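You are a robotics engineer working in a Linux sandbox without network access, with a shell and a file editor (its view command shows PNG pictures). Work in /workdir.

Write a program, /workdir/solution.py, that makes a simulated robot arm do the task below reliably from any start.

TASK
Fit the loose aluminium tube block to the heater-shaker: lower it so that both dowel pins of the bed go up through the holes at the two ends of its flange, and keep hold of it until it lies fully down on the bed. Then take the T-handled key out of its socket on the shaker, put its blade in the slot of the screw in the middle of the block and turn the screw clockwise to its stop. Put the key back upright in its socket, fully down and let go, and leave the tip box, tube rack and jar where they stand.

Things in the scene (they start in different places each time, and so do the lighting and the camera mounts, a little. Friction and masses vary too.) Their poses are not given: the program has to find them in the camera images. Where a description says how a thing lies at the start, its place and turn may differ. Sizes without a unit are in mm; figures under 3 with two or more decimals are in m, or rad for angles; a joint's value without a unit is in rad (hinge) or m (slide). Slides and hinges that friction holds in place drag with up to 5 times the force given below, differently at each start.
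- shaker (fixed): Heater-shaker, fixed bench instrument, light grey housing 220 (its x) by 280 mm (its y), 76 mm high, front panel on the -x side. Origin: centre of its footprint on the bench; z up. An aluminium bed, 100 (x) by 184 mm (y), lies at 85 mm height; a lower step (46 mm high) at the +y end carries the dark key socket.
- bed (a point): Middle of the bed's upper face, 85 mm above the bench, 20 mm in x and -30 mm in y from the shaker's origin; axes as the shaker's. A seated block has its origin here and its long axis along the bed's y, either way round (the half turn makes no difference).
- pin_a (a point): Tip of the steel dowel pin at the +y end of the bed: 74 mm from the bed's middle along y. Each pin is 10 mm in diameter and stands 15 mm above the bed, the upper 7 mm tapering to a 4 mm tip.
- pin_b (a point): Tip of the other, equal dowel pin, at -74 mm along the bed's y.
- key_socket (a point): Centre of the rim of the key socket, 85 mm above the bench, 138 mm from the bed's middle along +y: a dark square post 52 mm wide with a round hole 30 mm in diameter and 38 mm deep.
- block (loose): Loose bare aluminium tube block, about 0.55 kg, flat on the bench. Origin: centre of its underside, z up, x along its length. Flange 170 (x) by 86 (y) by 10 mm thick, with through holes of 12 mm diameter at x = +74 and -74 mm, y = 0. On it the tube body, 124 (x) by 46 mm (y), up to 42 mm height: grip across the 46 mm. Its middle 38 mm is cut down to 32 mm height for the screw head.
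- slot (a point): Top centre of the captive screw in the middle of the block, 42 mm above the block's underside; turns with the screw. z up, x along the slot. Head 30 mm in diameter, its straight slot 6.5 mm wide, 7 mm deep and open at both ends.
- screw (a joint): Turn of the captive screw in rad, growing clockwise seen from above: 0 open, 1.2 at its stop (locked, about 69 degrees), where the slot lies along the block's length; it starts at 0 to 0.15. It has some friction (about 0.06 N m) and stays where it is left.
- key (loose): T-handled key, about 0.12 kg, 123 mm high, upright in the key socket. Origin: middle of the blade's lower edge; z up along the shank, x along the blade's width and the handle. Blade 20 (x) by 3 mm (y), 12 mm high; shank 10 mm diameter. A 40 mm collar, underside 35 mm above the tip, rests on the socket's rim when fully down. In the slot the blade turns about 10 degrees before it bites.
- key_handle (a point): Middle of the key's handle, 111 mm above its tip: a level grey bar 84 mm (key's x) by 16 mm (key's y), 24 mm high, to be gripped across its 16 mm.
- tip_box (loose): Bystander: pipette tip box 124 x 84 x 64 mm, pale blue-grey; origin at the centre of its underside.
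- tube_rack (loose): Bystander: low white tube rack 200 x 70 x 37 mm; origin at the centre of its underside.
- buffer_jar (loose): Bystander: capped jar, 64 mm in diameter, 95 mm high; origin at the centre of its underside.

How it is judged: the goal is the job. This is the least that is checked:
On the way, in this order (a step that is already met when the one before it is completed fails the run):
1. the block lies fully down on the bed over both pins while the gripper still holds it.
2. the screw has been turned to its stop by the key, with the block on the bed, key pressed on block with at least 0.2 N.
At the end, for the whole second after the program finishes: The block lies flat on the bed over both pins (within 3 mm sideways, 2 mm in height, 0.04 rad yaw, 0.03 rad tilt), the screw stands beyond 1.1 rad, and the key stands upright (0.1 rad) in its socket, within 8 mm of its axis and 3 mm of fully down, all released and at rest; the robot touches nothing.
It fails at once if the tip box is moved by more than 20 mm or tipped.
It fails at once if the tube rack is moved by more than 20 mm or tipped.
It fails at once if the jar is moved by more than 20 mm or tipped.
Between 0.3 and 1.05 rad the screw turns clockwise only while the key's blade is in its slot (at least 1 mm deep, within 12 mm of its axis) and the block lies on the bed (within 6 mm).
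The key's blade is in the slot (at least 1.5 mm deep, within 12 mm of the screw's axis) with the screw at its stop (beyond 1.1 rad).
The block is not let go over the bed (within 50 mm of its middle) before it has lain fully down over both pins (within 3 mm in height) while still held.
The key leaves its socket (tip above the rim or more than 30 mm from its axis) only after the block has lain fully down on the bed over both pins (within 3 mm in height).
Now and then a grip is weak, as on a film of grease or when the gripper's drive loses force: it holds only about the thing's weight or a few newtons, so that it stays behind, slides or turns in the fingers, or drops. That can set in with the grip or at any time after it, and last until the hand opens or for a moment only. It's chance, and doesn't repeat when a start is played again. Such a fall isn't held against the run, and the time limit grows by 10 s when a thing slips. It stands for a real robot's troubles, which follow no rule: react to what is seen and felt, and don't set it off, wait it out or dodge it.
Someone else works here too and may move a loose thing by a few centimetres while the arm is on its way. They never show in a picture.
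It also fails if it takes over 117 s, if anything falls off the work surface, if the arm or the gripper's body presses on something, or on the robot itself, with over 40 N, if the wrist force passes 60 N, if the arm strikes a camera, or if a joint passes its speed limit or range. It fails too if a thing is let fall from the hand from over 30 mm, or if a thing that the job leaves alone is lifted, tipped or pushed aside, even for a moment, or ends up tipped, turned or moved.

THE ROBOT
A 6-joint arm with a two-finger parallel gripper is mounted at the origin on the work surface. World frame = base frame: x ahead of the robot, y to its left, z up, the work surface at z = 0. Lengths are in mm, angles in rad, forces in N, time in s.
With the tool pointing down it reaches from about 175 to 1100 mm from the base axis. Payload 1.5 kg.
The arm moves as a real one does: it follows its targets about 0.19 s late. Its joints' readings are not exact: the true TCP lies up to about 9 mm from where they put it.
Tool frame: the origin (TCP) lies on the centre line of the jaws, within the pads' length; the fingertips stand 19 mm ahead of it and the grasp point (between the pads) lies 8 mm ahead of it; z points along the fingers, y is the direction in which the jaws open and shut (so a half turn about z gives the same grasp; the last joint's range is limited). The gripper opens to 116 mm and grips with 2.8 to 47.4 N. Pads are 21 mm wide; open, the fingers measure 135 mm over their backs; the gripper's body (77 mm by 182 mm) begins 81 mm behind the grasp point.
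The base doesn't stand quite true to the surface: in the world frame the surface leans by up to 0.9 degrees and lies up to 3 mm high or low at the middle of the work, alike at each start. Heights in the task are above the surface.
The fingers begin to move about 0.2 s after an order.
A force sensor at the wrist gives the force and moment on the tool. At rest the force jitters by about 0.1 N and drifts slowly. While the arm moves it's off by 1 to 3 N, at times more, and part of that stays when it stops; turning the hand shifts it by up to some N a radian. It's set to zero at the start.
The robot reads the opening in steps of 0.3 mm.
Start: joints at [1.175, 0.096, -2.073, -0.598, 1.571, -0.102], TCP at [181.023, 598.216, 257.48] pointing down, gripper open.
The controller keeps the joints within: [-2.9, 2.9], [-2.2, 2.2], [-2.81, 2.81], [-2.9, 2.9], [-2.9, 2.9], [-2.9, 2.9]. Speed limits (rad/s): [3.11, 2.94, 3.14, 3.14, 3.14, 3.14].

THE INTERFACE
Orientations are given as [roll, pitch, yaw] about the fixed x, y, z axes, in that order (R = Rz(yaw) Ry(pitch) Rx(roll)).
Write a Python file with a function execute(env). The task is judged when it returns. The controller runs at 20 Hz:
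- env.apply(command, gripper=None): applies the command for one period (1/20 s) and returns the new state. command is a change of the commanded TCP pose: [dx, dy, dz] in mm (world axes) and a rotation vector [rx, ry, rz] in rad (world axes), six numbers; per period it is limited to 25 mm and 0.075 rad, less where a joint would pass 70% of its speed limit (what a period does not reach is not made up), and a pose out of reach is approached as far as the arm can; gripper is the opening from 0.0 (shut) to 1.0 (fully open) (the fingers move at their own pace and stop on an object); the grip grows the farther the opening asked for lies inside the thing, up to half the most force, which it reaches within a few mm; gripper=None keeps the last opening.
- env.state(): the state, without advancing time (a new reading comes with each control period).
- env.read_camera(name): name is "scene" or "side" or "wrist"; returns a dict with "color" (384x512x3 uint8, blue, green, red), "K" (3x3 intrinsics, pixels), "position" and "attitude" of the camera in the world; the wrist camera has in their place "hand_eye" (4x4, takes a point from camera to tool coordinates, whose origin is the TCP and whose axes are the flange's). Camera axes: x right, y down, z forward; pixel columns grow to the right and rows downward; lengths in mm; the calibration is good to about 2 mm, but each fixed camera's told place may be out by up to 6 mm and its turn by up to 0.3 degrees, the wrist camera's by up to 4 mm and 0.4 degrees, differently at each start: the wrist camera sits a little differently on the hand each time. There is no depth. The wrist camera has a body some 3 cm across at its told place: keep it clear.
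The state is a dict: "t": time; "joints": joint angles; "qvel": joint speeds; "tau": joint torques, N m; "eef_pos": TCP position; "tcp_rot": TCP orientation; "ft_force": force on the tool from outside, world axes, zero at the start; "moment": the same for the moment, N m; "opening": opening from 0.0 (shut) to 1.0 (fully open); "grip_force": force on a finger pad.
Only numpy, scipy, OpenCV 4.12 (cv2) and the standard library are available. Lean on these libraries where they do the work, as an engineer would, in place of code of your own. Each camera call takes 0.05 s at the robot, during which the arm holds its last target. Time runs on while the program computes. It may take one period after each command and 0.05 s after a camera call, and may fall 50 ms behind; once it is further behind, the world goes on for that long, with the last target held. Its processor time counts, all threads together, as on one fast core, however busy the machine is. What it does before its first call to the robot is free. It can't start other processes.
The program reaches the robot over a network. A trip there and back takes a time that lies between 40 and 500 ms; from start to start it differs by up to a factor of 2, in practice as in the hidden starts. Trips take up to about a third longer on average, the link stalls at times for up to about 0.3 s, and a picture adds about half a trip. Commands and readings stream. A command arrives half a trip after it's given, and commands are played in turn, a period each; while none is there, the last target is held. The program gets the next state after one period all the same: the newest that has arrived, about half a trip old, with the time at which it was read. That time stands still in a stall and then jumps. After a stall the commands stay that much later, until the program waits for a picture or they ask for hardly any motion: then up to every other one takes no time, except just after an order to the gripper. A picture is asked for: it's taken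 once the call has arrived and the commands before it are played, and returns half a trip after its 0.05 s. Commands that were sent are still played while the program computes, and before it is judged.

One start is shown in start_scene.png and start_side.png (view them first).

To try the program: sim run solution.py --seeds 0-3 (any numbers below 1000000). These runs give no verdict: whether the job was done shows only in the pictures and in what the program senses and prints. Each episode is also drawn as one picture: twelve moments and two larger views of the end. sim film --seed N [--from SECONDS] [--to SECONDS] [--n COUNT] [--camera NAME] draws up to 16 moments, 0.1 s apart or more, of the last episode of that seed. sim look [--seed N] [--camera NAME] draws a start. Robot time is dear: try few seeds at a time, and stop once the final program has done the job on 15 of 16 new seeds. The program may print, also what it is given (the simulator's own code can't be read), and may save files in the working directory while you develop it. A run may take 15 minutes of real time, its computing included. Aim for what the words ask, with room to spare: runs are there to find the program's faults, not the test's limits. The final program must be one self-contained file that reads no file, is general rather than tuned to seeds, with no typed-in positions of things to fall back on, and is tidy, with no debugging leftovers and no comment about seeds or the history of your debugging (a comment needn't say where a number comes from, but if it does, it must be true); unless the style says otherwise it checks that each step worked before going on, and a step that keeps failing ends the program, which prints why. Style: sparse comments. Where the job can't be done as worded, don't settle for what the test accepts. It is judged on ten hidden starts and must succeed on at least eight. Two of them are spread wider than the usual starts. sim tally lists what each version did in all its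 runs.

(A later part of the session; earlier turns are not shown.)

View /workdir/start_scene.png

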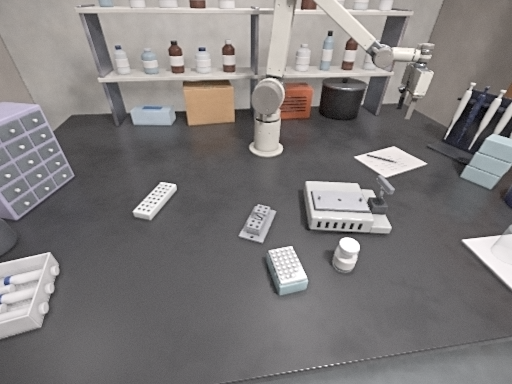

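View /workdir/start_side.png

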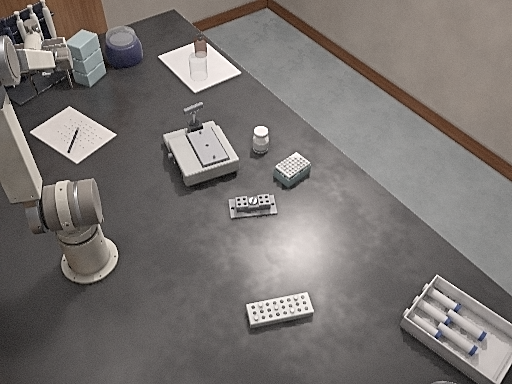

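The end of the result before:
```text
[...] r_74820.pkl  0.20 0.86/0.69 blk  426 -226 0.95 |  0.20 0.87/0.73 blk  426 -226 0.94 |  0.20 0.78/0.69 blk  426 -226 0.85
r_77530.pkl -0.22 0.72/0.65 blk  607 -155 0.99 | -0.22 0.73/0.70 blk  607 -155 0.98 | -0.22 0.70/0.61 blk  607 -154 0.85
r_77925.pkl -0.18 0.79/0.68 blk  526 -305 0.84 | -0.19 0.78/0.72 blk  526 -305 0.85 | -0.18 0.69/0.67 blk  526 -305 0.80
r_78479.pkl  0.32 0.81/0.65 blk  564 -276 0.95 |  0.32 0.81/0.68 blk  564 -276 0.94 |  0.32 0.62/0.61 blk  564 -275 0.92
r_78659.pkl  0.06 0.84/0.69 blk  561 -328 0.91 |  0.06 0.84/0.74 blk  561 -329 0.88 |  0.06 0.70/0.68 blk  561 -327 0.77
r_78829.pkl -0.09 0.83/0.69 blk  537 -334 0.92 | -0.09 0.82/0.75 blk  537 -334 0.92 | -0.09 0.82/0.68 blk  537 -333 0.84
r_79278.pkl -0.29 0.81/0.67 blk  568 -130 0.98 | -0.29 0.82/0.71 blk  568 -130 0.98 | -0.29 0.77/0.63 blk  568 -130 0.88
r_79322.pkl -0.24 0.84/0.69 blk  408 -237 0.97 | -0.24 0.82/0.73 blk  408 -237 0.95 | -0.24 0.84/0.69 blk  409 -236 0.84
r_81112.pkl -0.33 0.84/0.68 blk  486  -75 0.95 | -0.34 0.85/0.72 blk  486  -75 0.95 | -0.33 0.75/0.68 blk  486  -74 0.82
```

```bash
cd /workdir; sim run solution.py --seeds 100-107
```

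```text
seed 100: ran (78.23 s, 0.31 s of it while the program computed)
  peaks (forces smoothed over 0.04 s; joint_speed as a share of its limit): {'wrist_N': 25.01, 'joint_speed': 0.45}
  printed:
    the block is seated
    the screw is locked, its slot 0.003 rad from the block's length
    the key is back in its socket; done
seed 101: ran (67.23 s, 0.34 s of it while the program computed)
  peaks (forces smoothed over 0.04 s; joint_speed as a share of its limit): {'wrist_N': 13.37, 'joint_speed': 0.44}
  printed:
    the block is seated
    the screw is locked, its slot 0.003 rad from the block's length
    the key is back in its socket; done
seed 102: ran (68.07 s, 0.4 s of it while the program computed)
  peaks (forces smoothed over 0.04 s; joint_speed as a share of its limit): {'wrist_N': 14.57, 'joint_speed': 0.45}; upsets: ['block was moved 26 mm at 10.4 s']
  printed:
    the block is seated
    the screw is locked, its slot 0.004 rad from the block's length
    the key is back in its socket; done
seed 103: ran (70.73 s, 0.33 s of it while the program computed)
  peaks (forces smoothed over 0.04 s; joint_speed as a share of its limit): {'wrist_N': 16.15, 'joint_speed': 0.45}; upsets: ['block was moved 18 mm at 10.6 s']
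  printed:
    the block is seated
    the screw is locked, its slot 0.003 rad from the block's length
    the key is back in its socket; done
seed 104: ran (72.09 s, 0.37 s of it while the program computed)
  peaks (forces smoothed over 0.04 s; joint_speed as a share of its limit): {'wrist_N': 14.86, 'joint_speed': 0.44}
  printed:
    the block is seated
    the screw is locked, its slot 0.002 rad from the block's length
    the key is back in its socket; done
seed 105: ran (79.91 s, 0.31 s of it while the program computed)
  peaks (forces smoothed over 0.04 s; joint_speed as a share of its limit): {'wrist_N': 15.36, 'joint_speed': 0.44}; upsets: ['block was moved 29 mm at 12.1 s']
  printed:
    the block is seated
    the screw is locked, its slot 0.002 rad from the block's length
    the key is back in its socket; done
seed 106: ran (63.18 s, 0.29 s of it while the program computed)
  peaks (forces smoothed over 0.04 s; joint_speed as a share of its limit): {'wrist_N': 13.64, 'joint_speed': 0.43}
  printed:
    the block is seated
    the screw is locked, its slot 0.003 rad from the block's length
    the key is back in its socket; done
seed 107: ran (65.97 s, 0.33 s of it while the program computed)
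  peaks (forces smoothed over 0.04 s; joint_speed as a share of its limit): {'wrist_N': 13.82, 'joint_speed': 0.47}
  printed:
    the block is seated
    the screw is locked, its slot 0.000 rad from the block's length
    the key is back in its socket; done
seed 100 drawn, picture: /workdir/pics/film_26_100.png
seed 101 drawn, picture: /workdir/pics/film_26_101.png
seed 102 drawn, picture: /workdir/pics/film_26_102.png
seed 103 drawn, picture: /workdir/pics/film_26_103.png
seed 104 drawn, picture: /workdir/pics/film_26_104.png
seed 105 drawn, picture: /workdir/pics/film_26_105.png
seed 106 drawn, picture: /workdir/pics/film_26_106.png
seed 107 drawn, picture: /workdir/pics/film_26_107.png
8 run
```

```bash
cd /workdir; cat > dev/ends.py <<'E'
import sys,cv2,numpy as np
o=[]
for f in sys.argv[1:]:
    im=cv2.imread(f)[675:];a=im[:,130:470];b=cv2.resize(im[90:270,740:990],(625,450),interpolation=cv2.INTER_CUBIC)
    t=np.hstack([a,b]);cv2.putText(t,f[-7:-4],(5,440),0,.9,(0,255,255),2);o.append(t)
cv2.imwrite('m1.png',np.vstack([np.hstack(o[i:i+2]) for i in range(0,len(o),2)]))
E
python3 dev/ends.py pics/film_26_10?.png
```

View /workdir/m1.png

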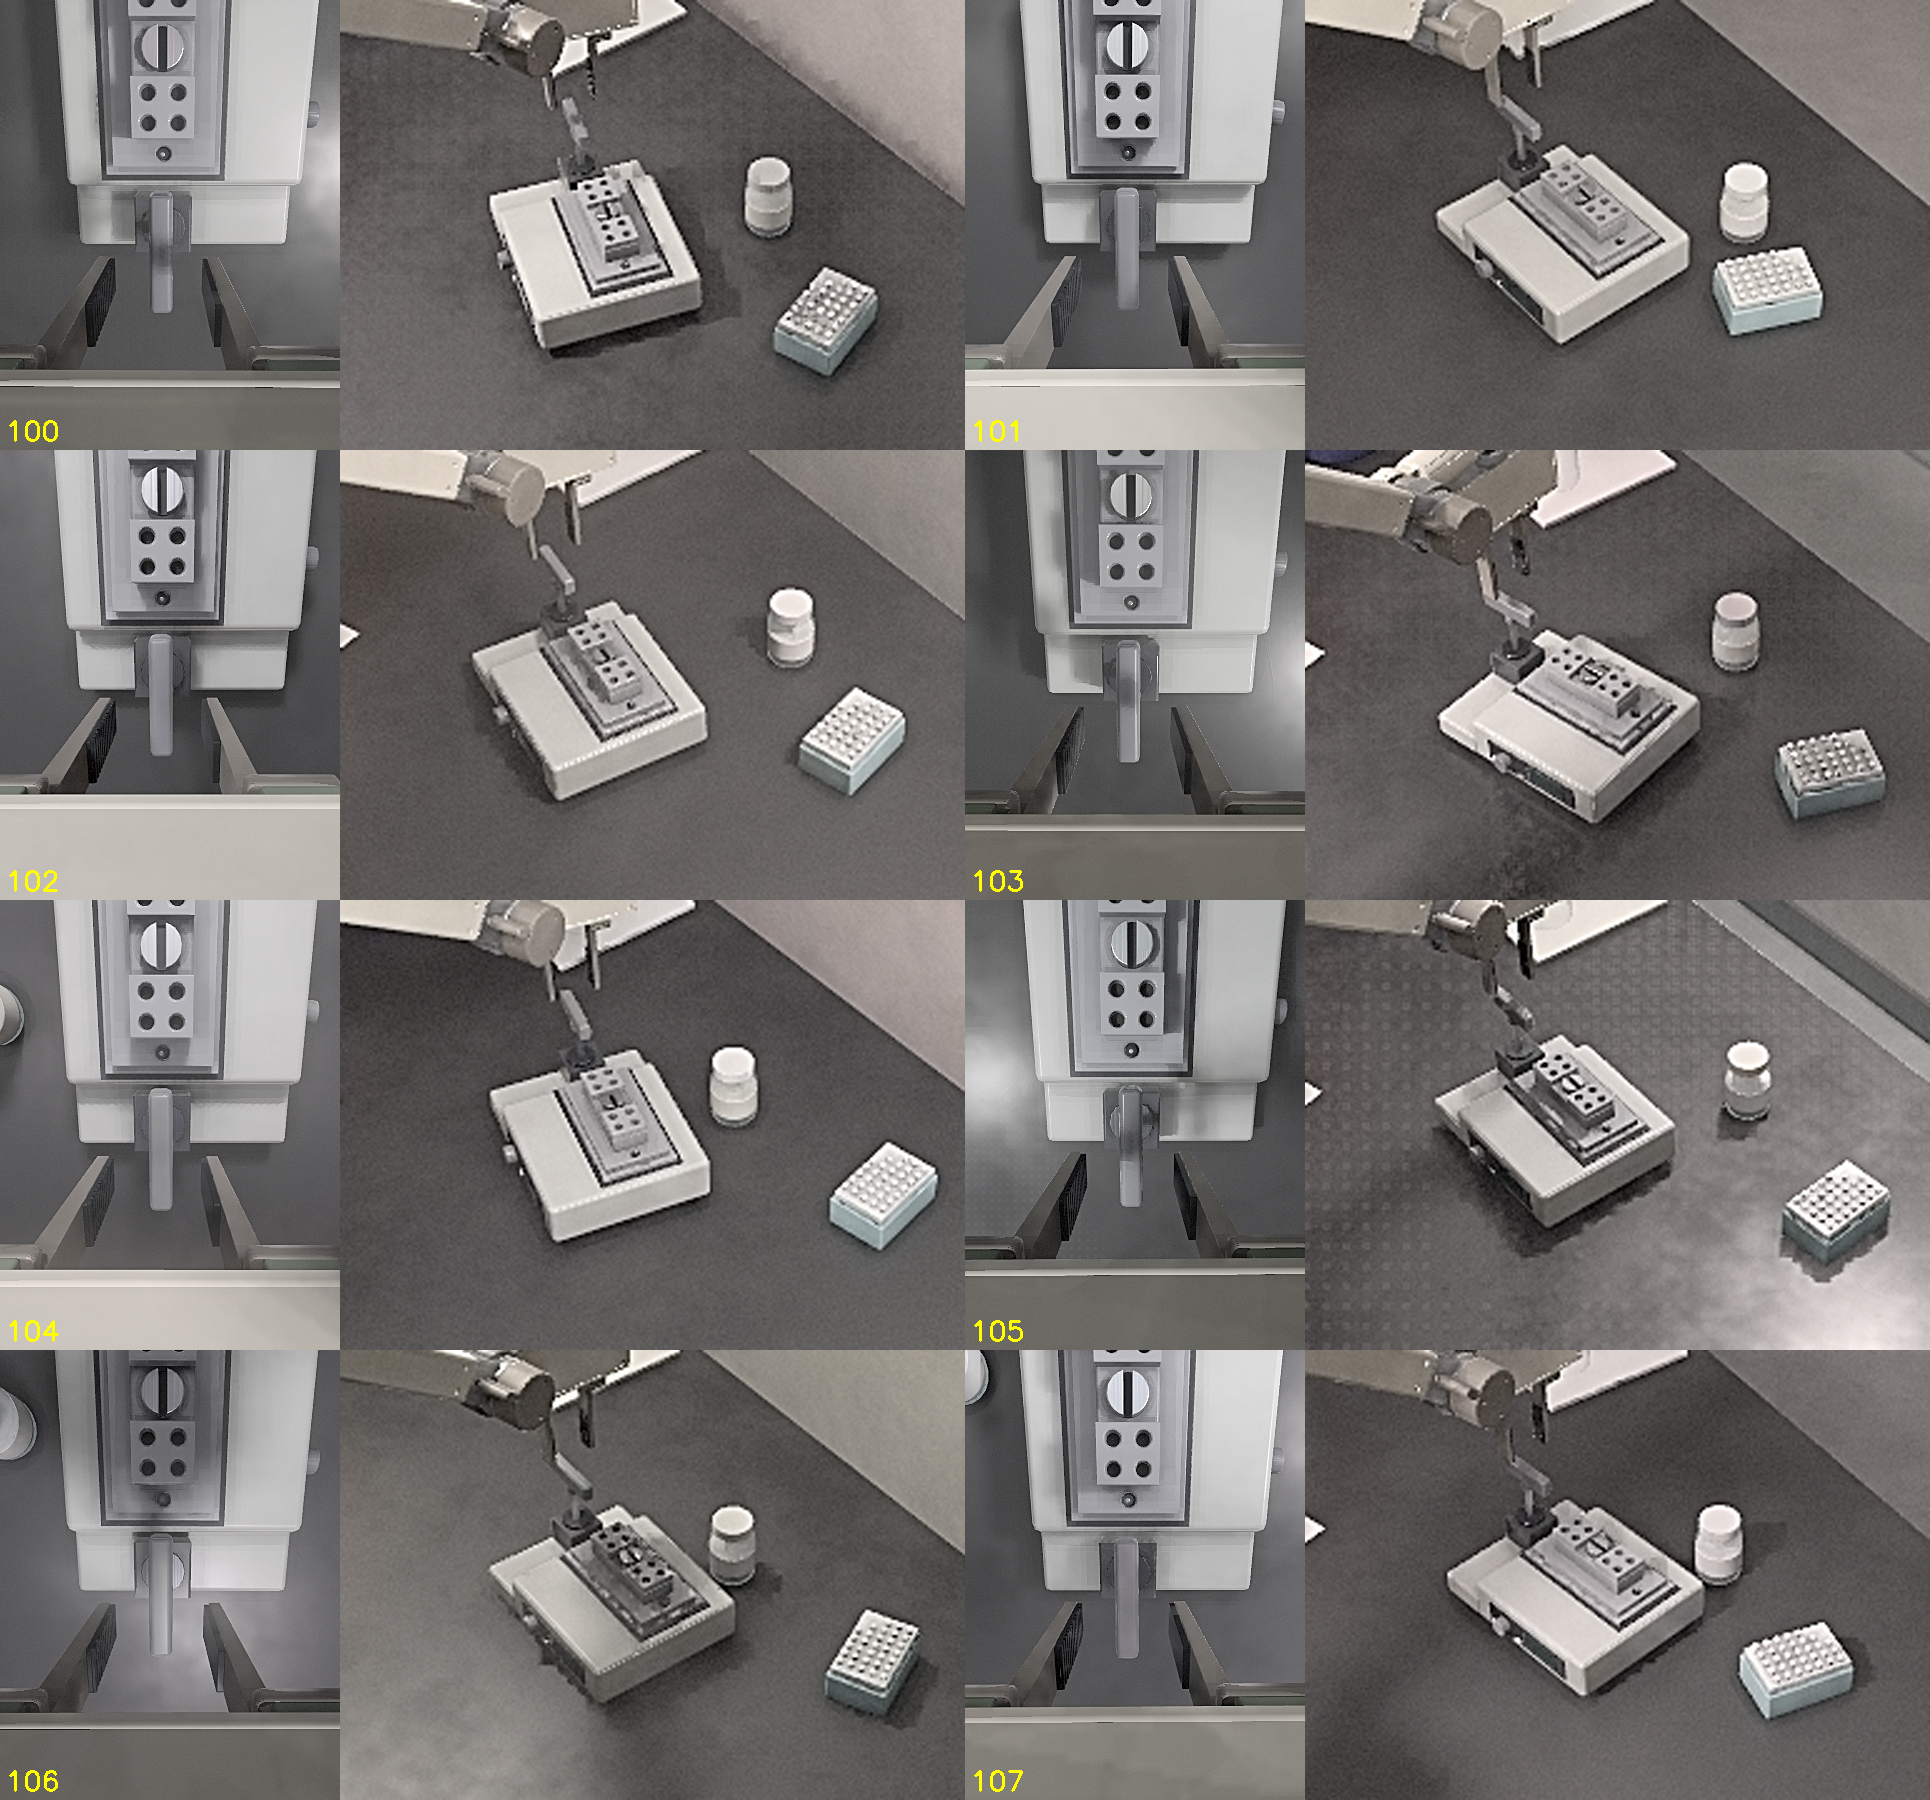

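```bash
cd /workdir; sim run solution.py --seeds 108-115 | tee out.txt; python3 dev/ends.py $(grep -o '/workdir/pics/film[^ ]*png' out.txt); sim tally | tail -4
```

View /workdir/m1.png

```text
seed 108: ran (71.43 s, 0.19 s of it while the program computed)
  peaks (forces smoothed over 0.04 s; joint_speed as a share of its limit): {'wrist_N': 15.15, 'joint_speed': 0.46}; upsets: ['block was moved 27 mm at 10.8 s']
  printed:
    the block is seated
    the screw is locked, its slot 0.002 rad from the block's length
    the key is back in its socket; done
seed 109: ran (65.85 s, 0.32 s of it while the program computed)
  peaks (forces smoothed over 0.04 s; joint_speed as a share of its limit): {'wrist_N': 15.95, 'joint_speed': 0.44}
  printed:
    the block is seated
    the screw is locked, its slot 0.004 rad from the block's length
    the key is back in its socket; done
seed 110: ran (74.22 s, 0.63 s of it while the program computed)
  peaks (forces smoothed over 0.04 s; joint_speed as a share of its limit): {'wrist_N': 19.59, 'joint_speed': 0.44}
  printed:
    the block is seated
    the screw is locked, its slot 0.003 rad from the block's length
    the key is back in its socket; done
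seed 111: ran (68.52 s, 0.28 s of it while the program computed)
  peaks (forces smoothed over 0.04 s; joint_speed as a share of its limit): {'wrist_N': 13.25, 'joint_speed': 0.48}
  printed:
    the block is seated
    the screw is locked, its slot 0.005 rad from the block's length
    the key is back in its socket; done
seed 112: ran (72.41 s, 0.38 s of it while the program computed)
  peaks (forces smoothed over 0.04 s; joint_speed as a share of its limit): {'wrist_N': 19.31, 'joint_speed': 0.43}
  printed:
    the block is seated
    the screw is locked, its slot 0.001 rad from the block's length
    the key is back in its socket; done
seed 113: ran (65.69 s, 0.54 s of it while the program computed)
  peaks (forces smoothed over 0.04 s; joint_speed as a share of its limit): {'wrist_N': 14.95, 'joint_speed': 0.44}
  printed:
    the block is seated
    the screw is locked, its slot 0.003 rad from the block's length
    the key is back in its socket; done
seed 114: ran (69.03 s, 0.29 s of it while the program computed)
  peaks (forces smoothed over 0.04 s; joint_speed as a share of its limit): {'wrist_N': 15.47, 'joint_speed': 0.45}
  printed:
    the block is seated
    the screw is locked, its slot 0.006 rad from the block's length
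    the key is back in its socket; done
seed 115: ran (67.22 s, 0.77 s of it while the program computed)
  peaks (forces smoothed over 0.04 s; joint_speed as a share of its limit): {'wrist_N': 21.93, 'joint_speed': 0.45}
  printed:
    the block is seated
    the screw is locked, its slot 0.006 rad from the block's length
    the key is back in its socket; done
seed 108 drawn, picture: /workdir/pics/film_34_108.png
seed 109 drawn, picture: /workdir/pics/film_34_109.png
seed 110 drawn, picture: /workdir/pics/film_34_110.png
seed 111 drawn, picture: /workdir/pics/film_34_111.png
seed 112 drawn, picture: /workdir/pics/film_34_112.png
seed 113 drawn, picture: /workdir/pics/film_34_113.png
seed 114 drawn, picture: /workdir/pics/film_34_114.png
seed 115 drawn, picture: /workdir/pics/film_34_115.png
8 run
version 8, dev/fa.py: 1 runs, on seeds 11; peak wrist force 18 N, highest fall 0 mm, largest shift of a thing to be left alone 0 mm
version 9, dev/fb.py: 1 runs, on seeds 12; peak wrist force 18 N, highest fall 20 mm, largest shift of a thing to be left alone 0 mm
version 10, dev/fc.py: 1 runs, on seeds 13; peak wrist force 18 N, highest fall 0 mm, largest shift of a thing to be left alone 0 mm
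version 11, solution.py as it stands: 16 runs, on seeds 100-115; peak wrist force 25 N, highest fall 0 mm, largest shift of a thing to be left alone 0 mm
```

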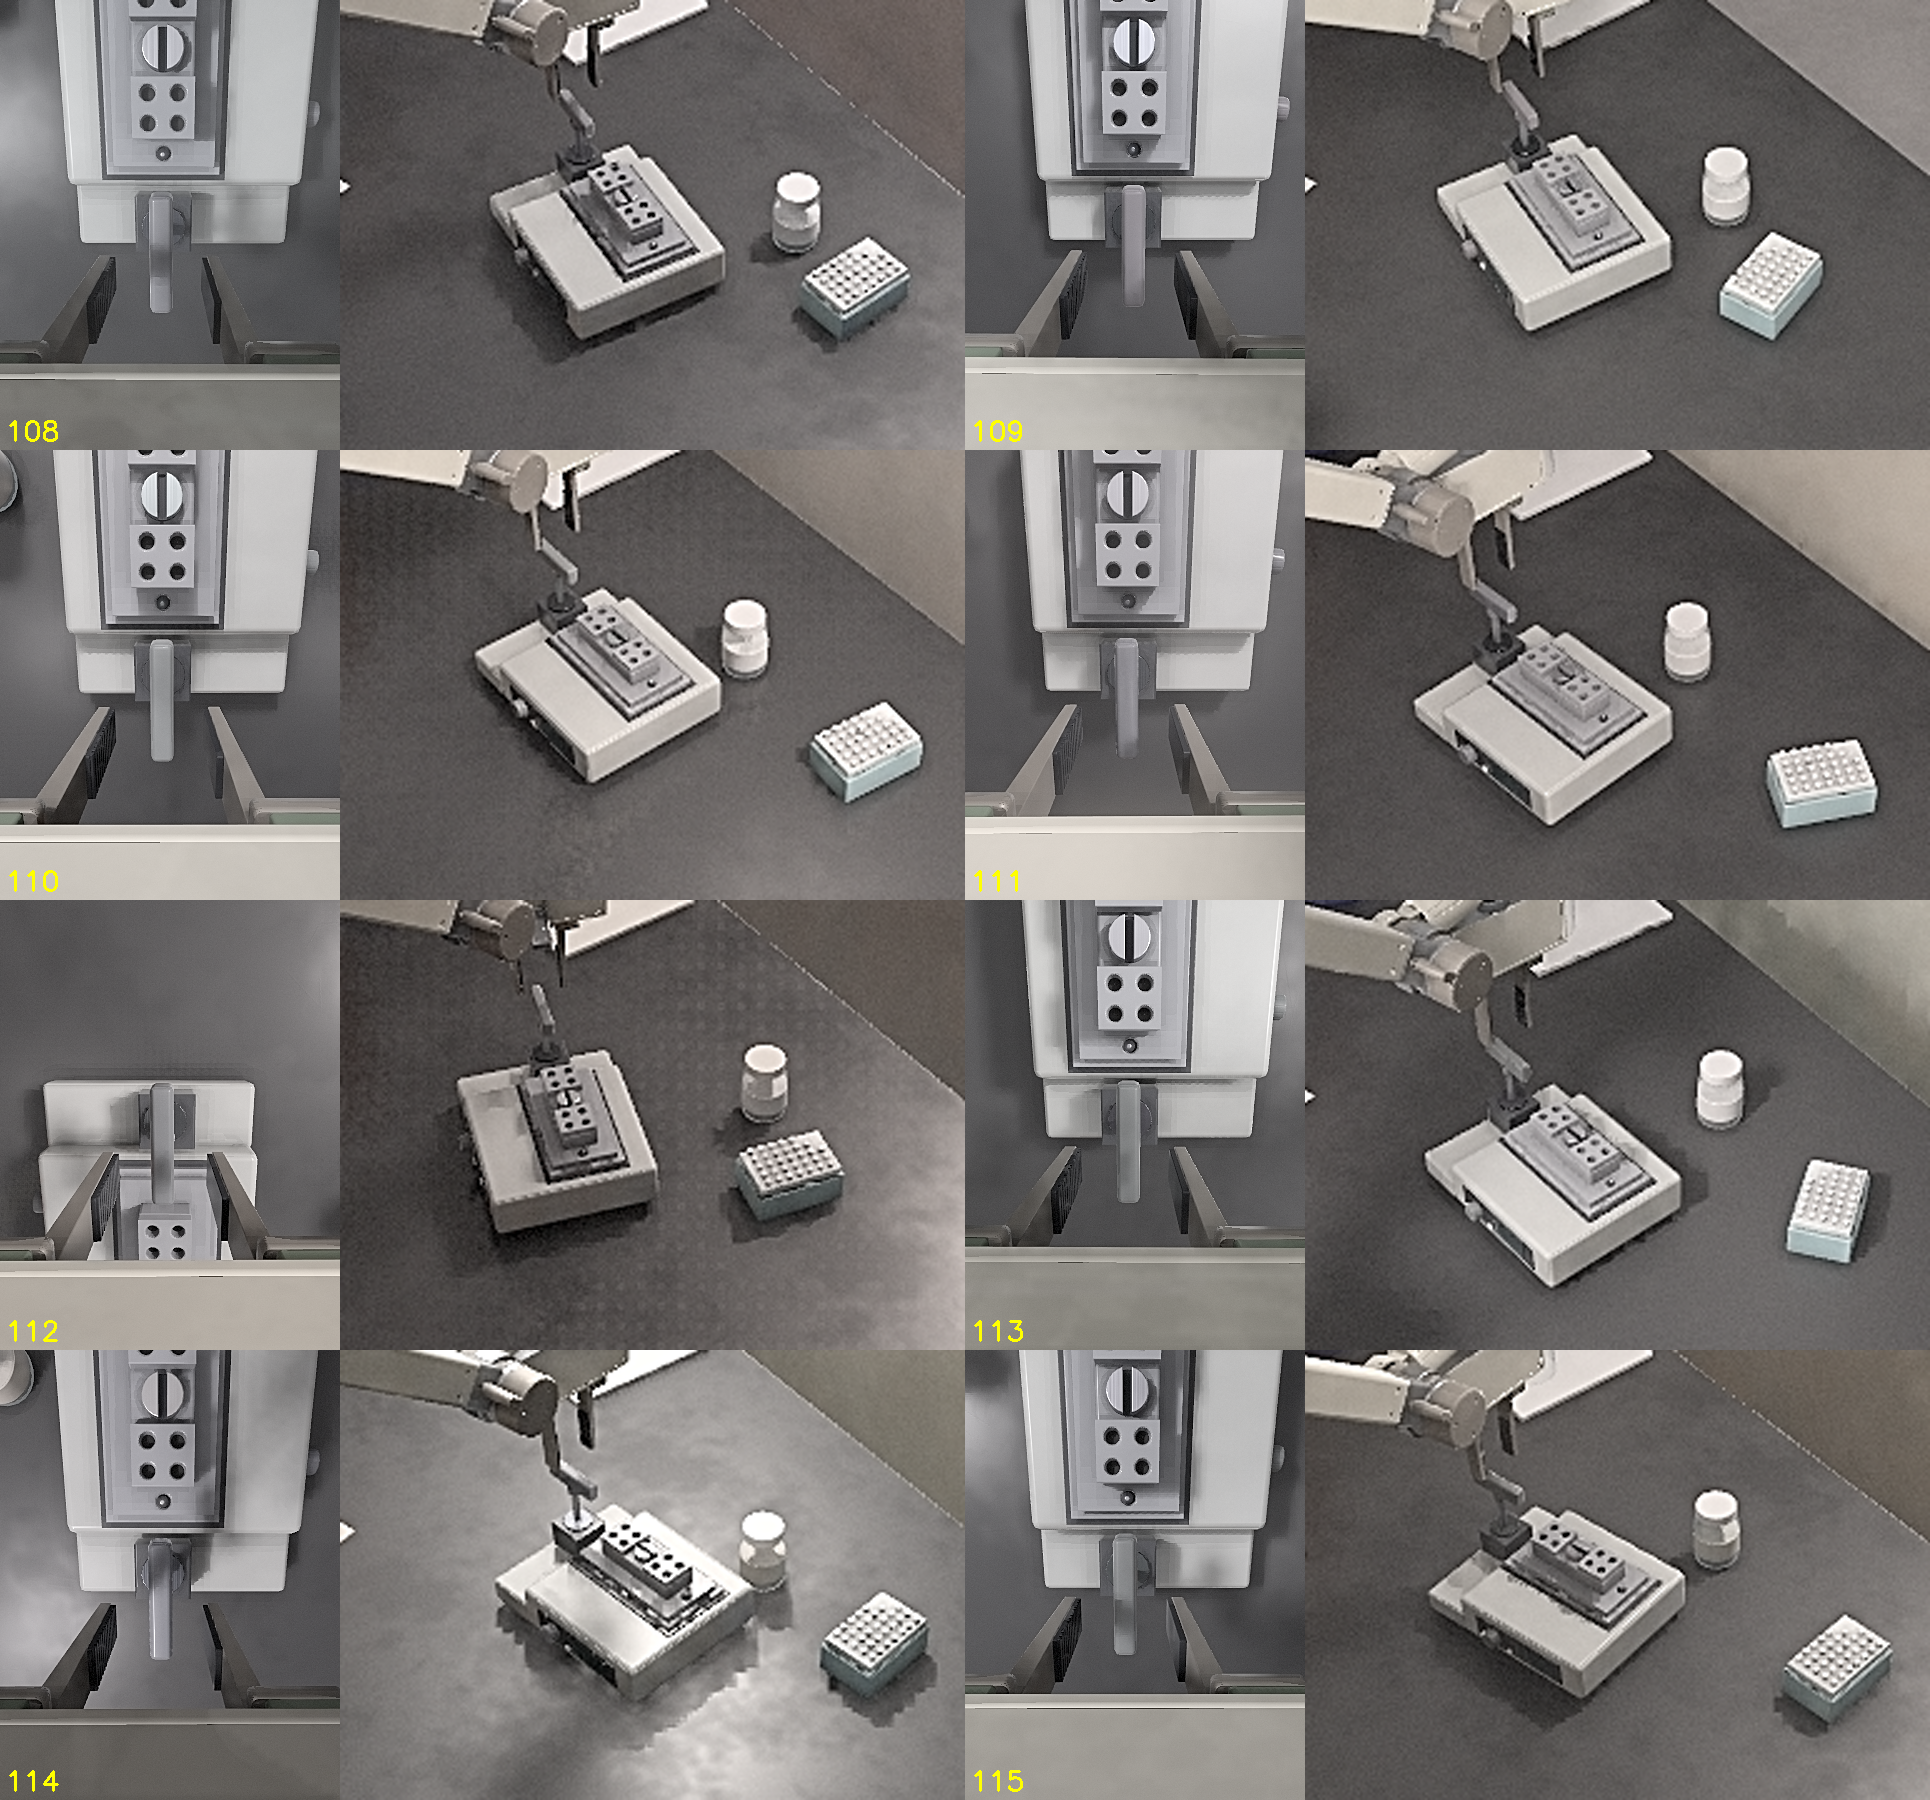

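```bash
cd /workdir; python3 - <<'E'
import re,ast
s=open('solution.py').read();t=ast.parse(s)
names={n.name for n in ast.walk(t) if isinstance(n,(ast.FunctionDef,ast.ClassDef))}|{x.id for n in t.body if isinstance(n,ast.Assign) for x in n.targets}|{a.asname or a.name for n in t.body if isinstance(n,(ast.Import,ast.ImportFrom)) for a in n.names}
print('unused:',[n for n in names if len(re.findall(r'\b'+n+r'\b',s))<2]);print(len(s.splitlines()),'lines')
E
grep -n -i -E 'seed|pickle|say\(|debug|[^._ ]open\(' solution.py; grep -n '#' solution.py; rm -f m1.png m2.png out.txt; sim tally | tail -1
```

```text
unused: ['execute']
768 lines
44:# ---------------------------------------------------------------- geometry
76:# ---------------------------------------------------------------- edge models
77:# Each row is a point on a level edge and the level direction from its bright side to its dark side.
104:# The key's origin is taken in the middle of its handle, whose edges may have either contrast.
109:# ---------------------------------------------------------------- vision
243:# ---------------------------------------------------------------- motion
417:# ---------------------------------------------------------------- the job
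422:# How far a fit may move a thing that lies level, or one that may not.
429:# Where things sit in the hand.
433:KEY_SLIDE = 16.0  # room left for the key to have slid down in the fingers
435:# Heights above the bed at which the hand, the block's underside and the key's tip travel.
478:    # ------------------------------------------------------------ finding things
522:    # ------------------------------------------------------------ the block
626:    # ------------------------------------------------------------ the key
version 11, solution.py as it stands: 16 runs, on seeds 100-115; peak wrist force 25 N, highest fall 0 mm, largest shift of a thing to be left alone 0 mm
```

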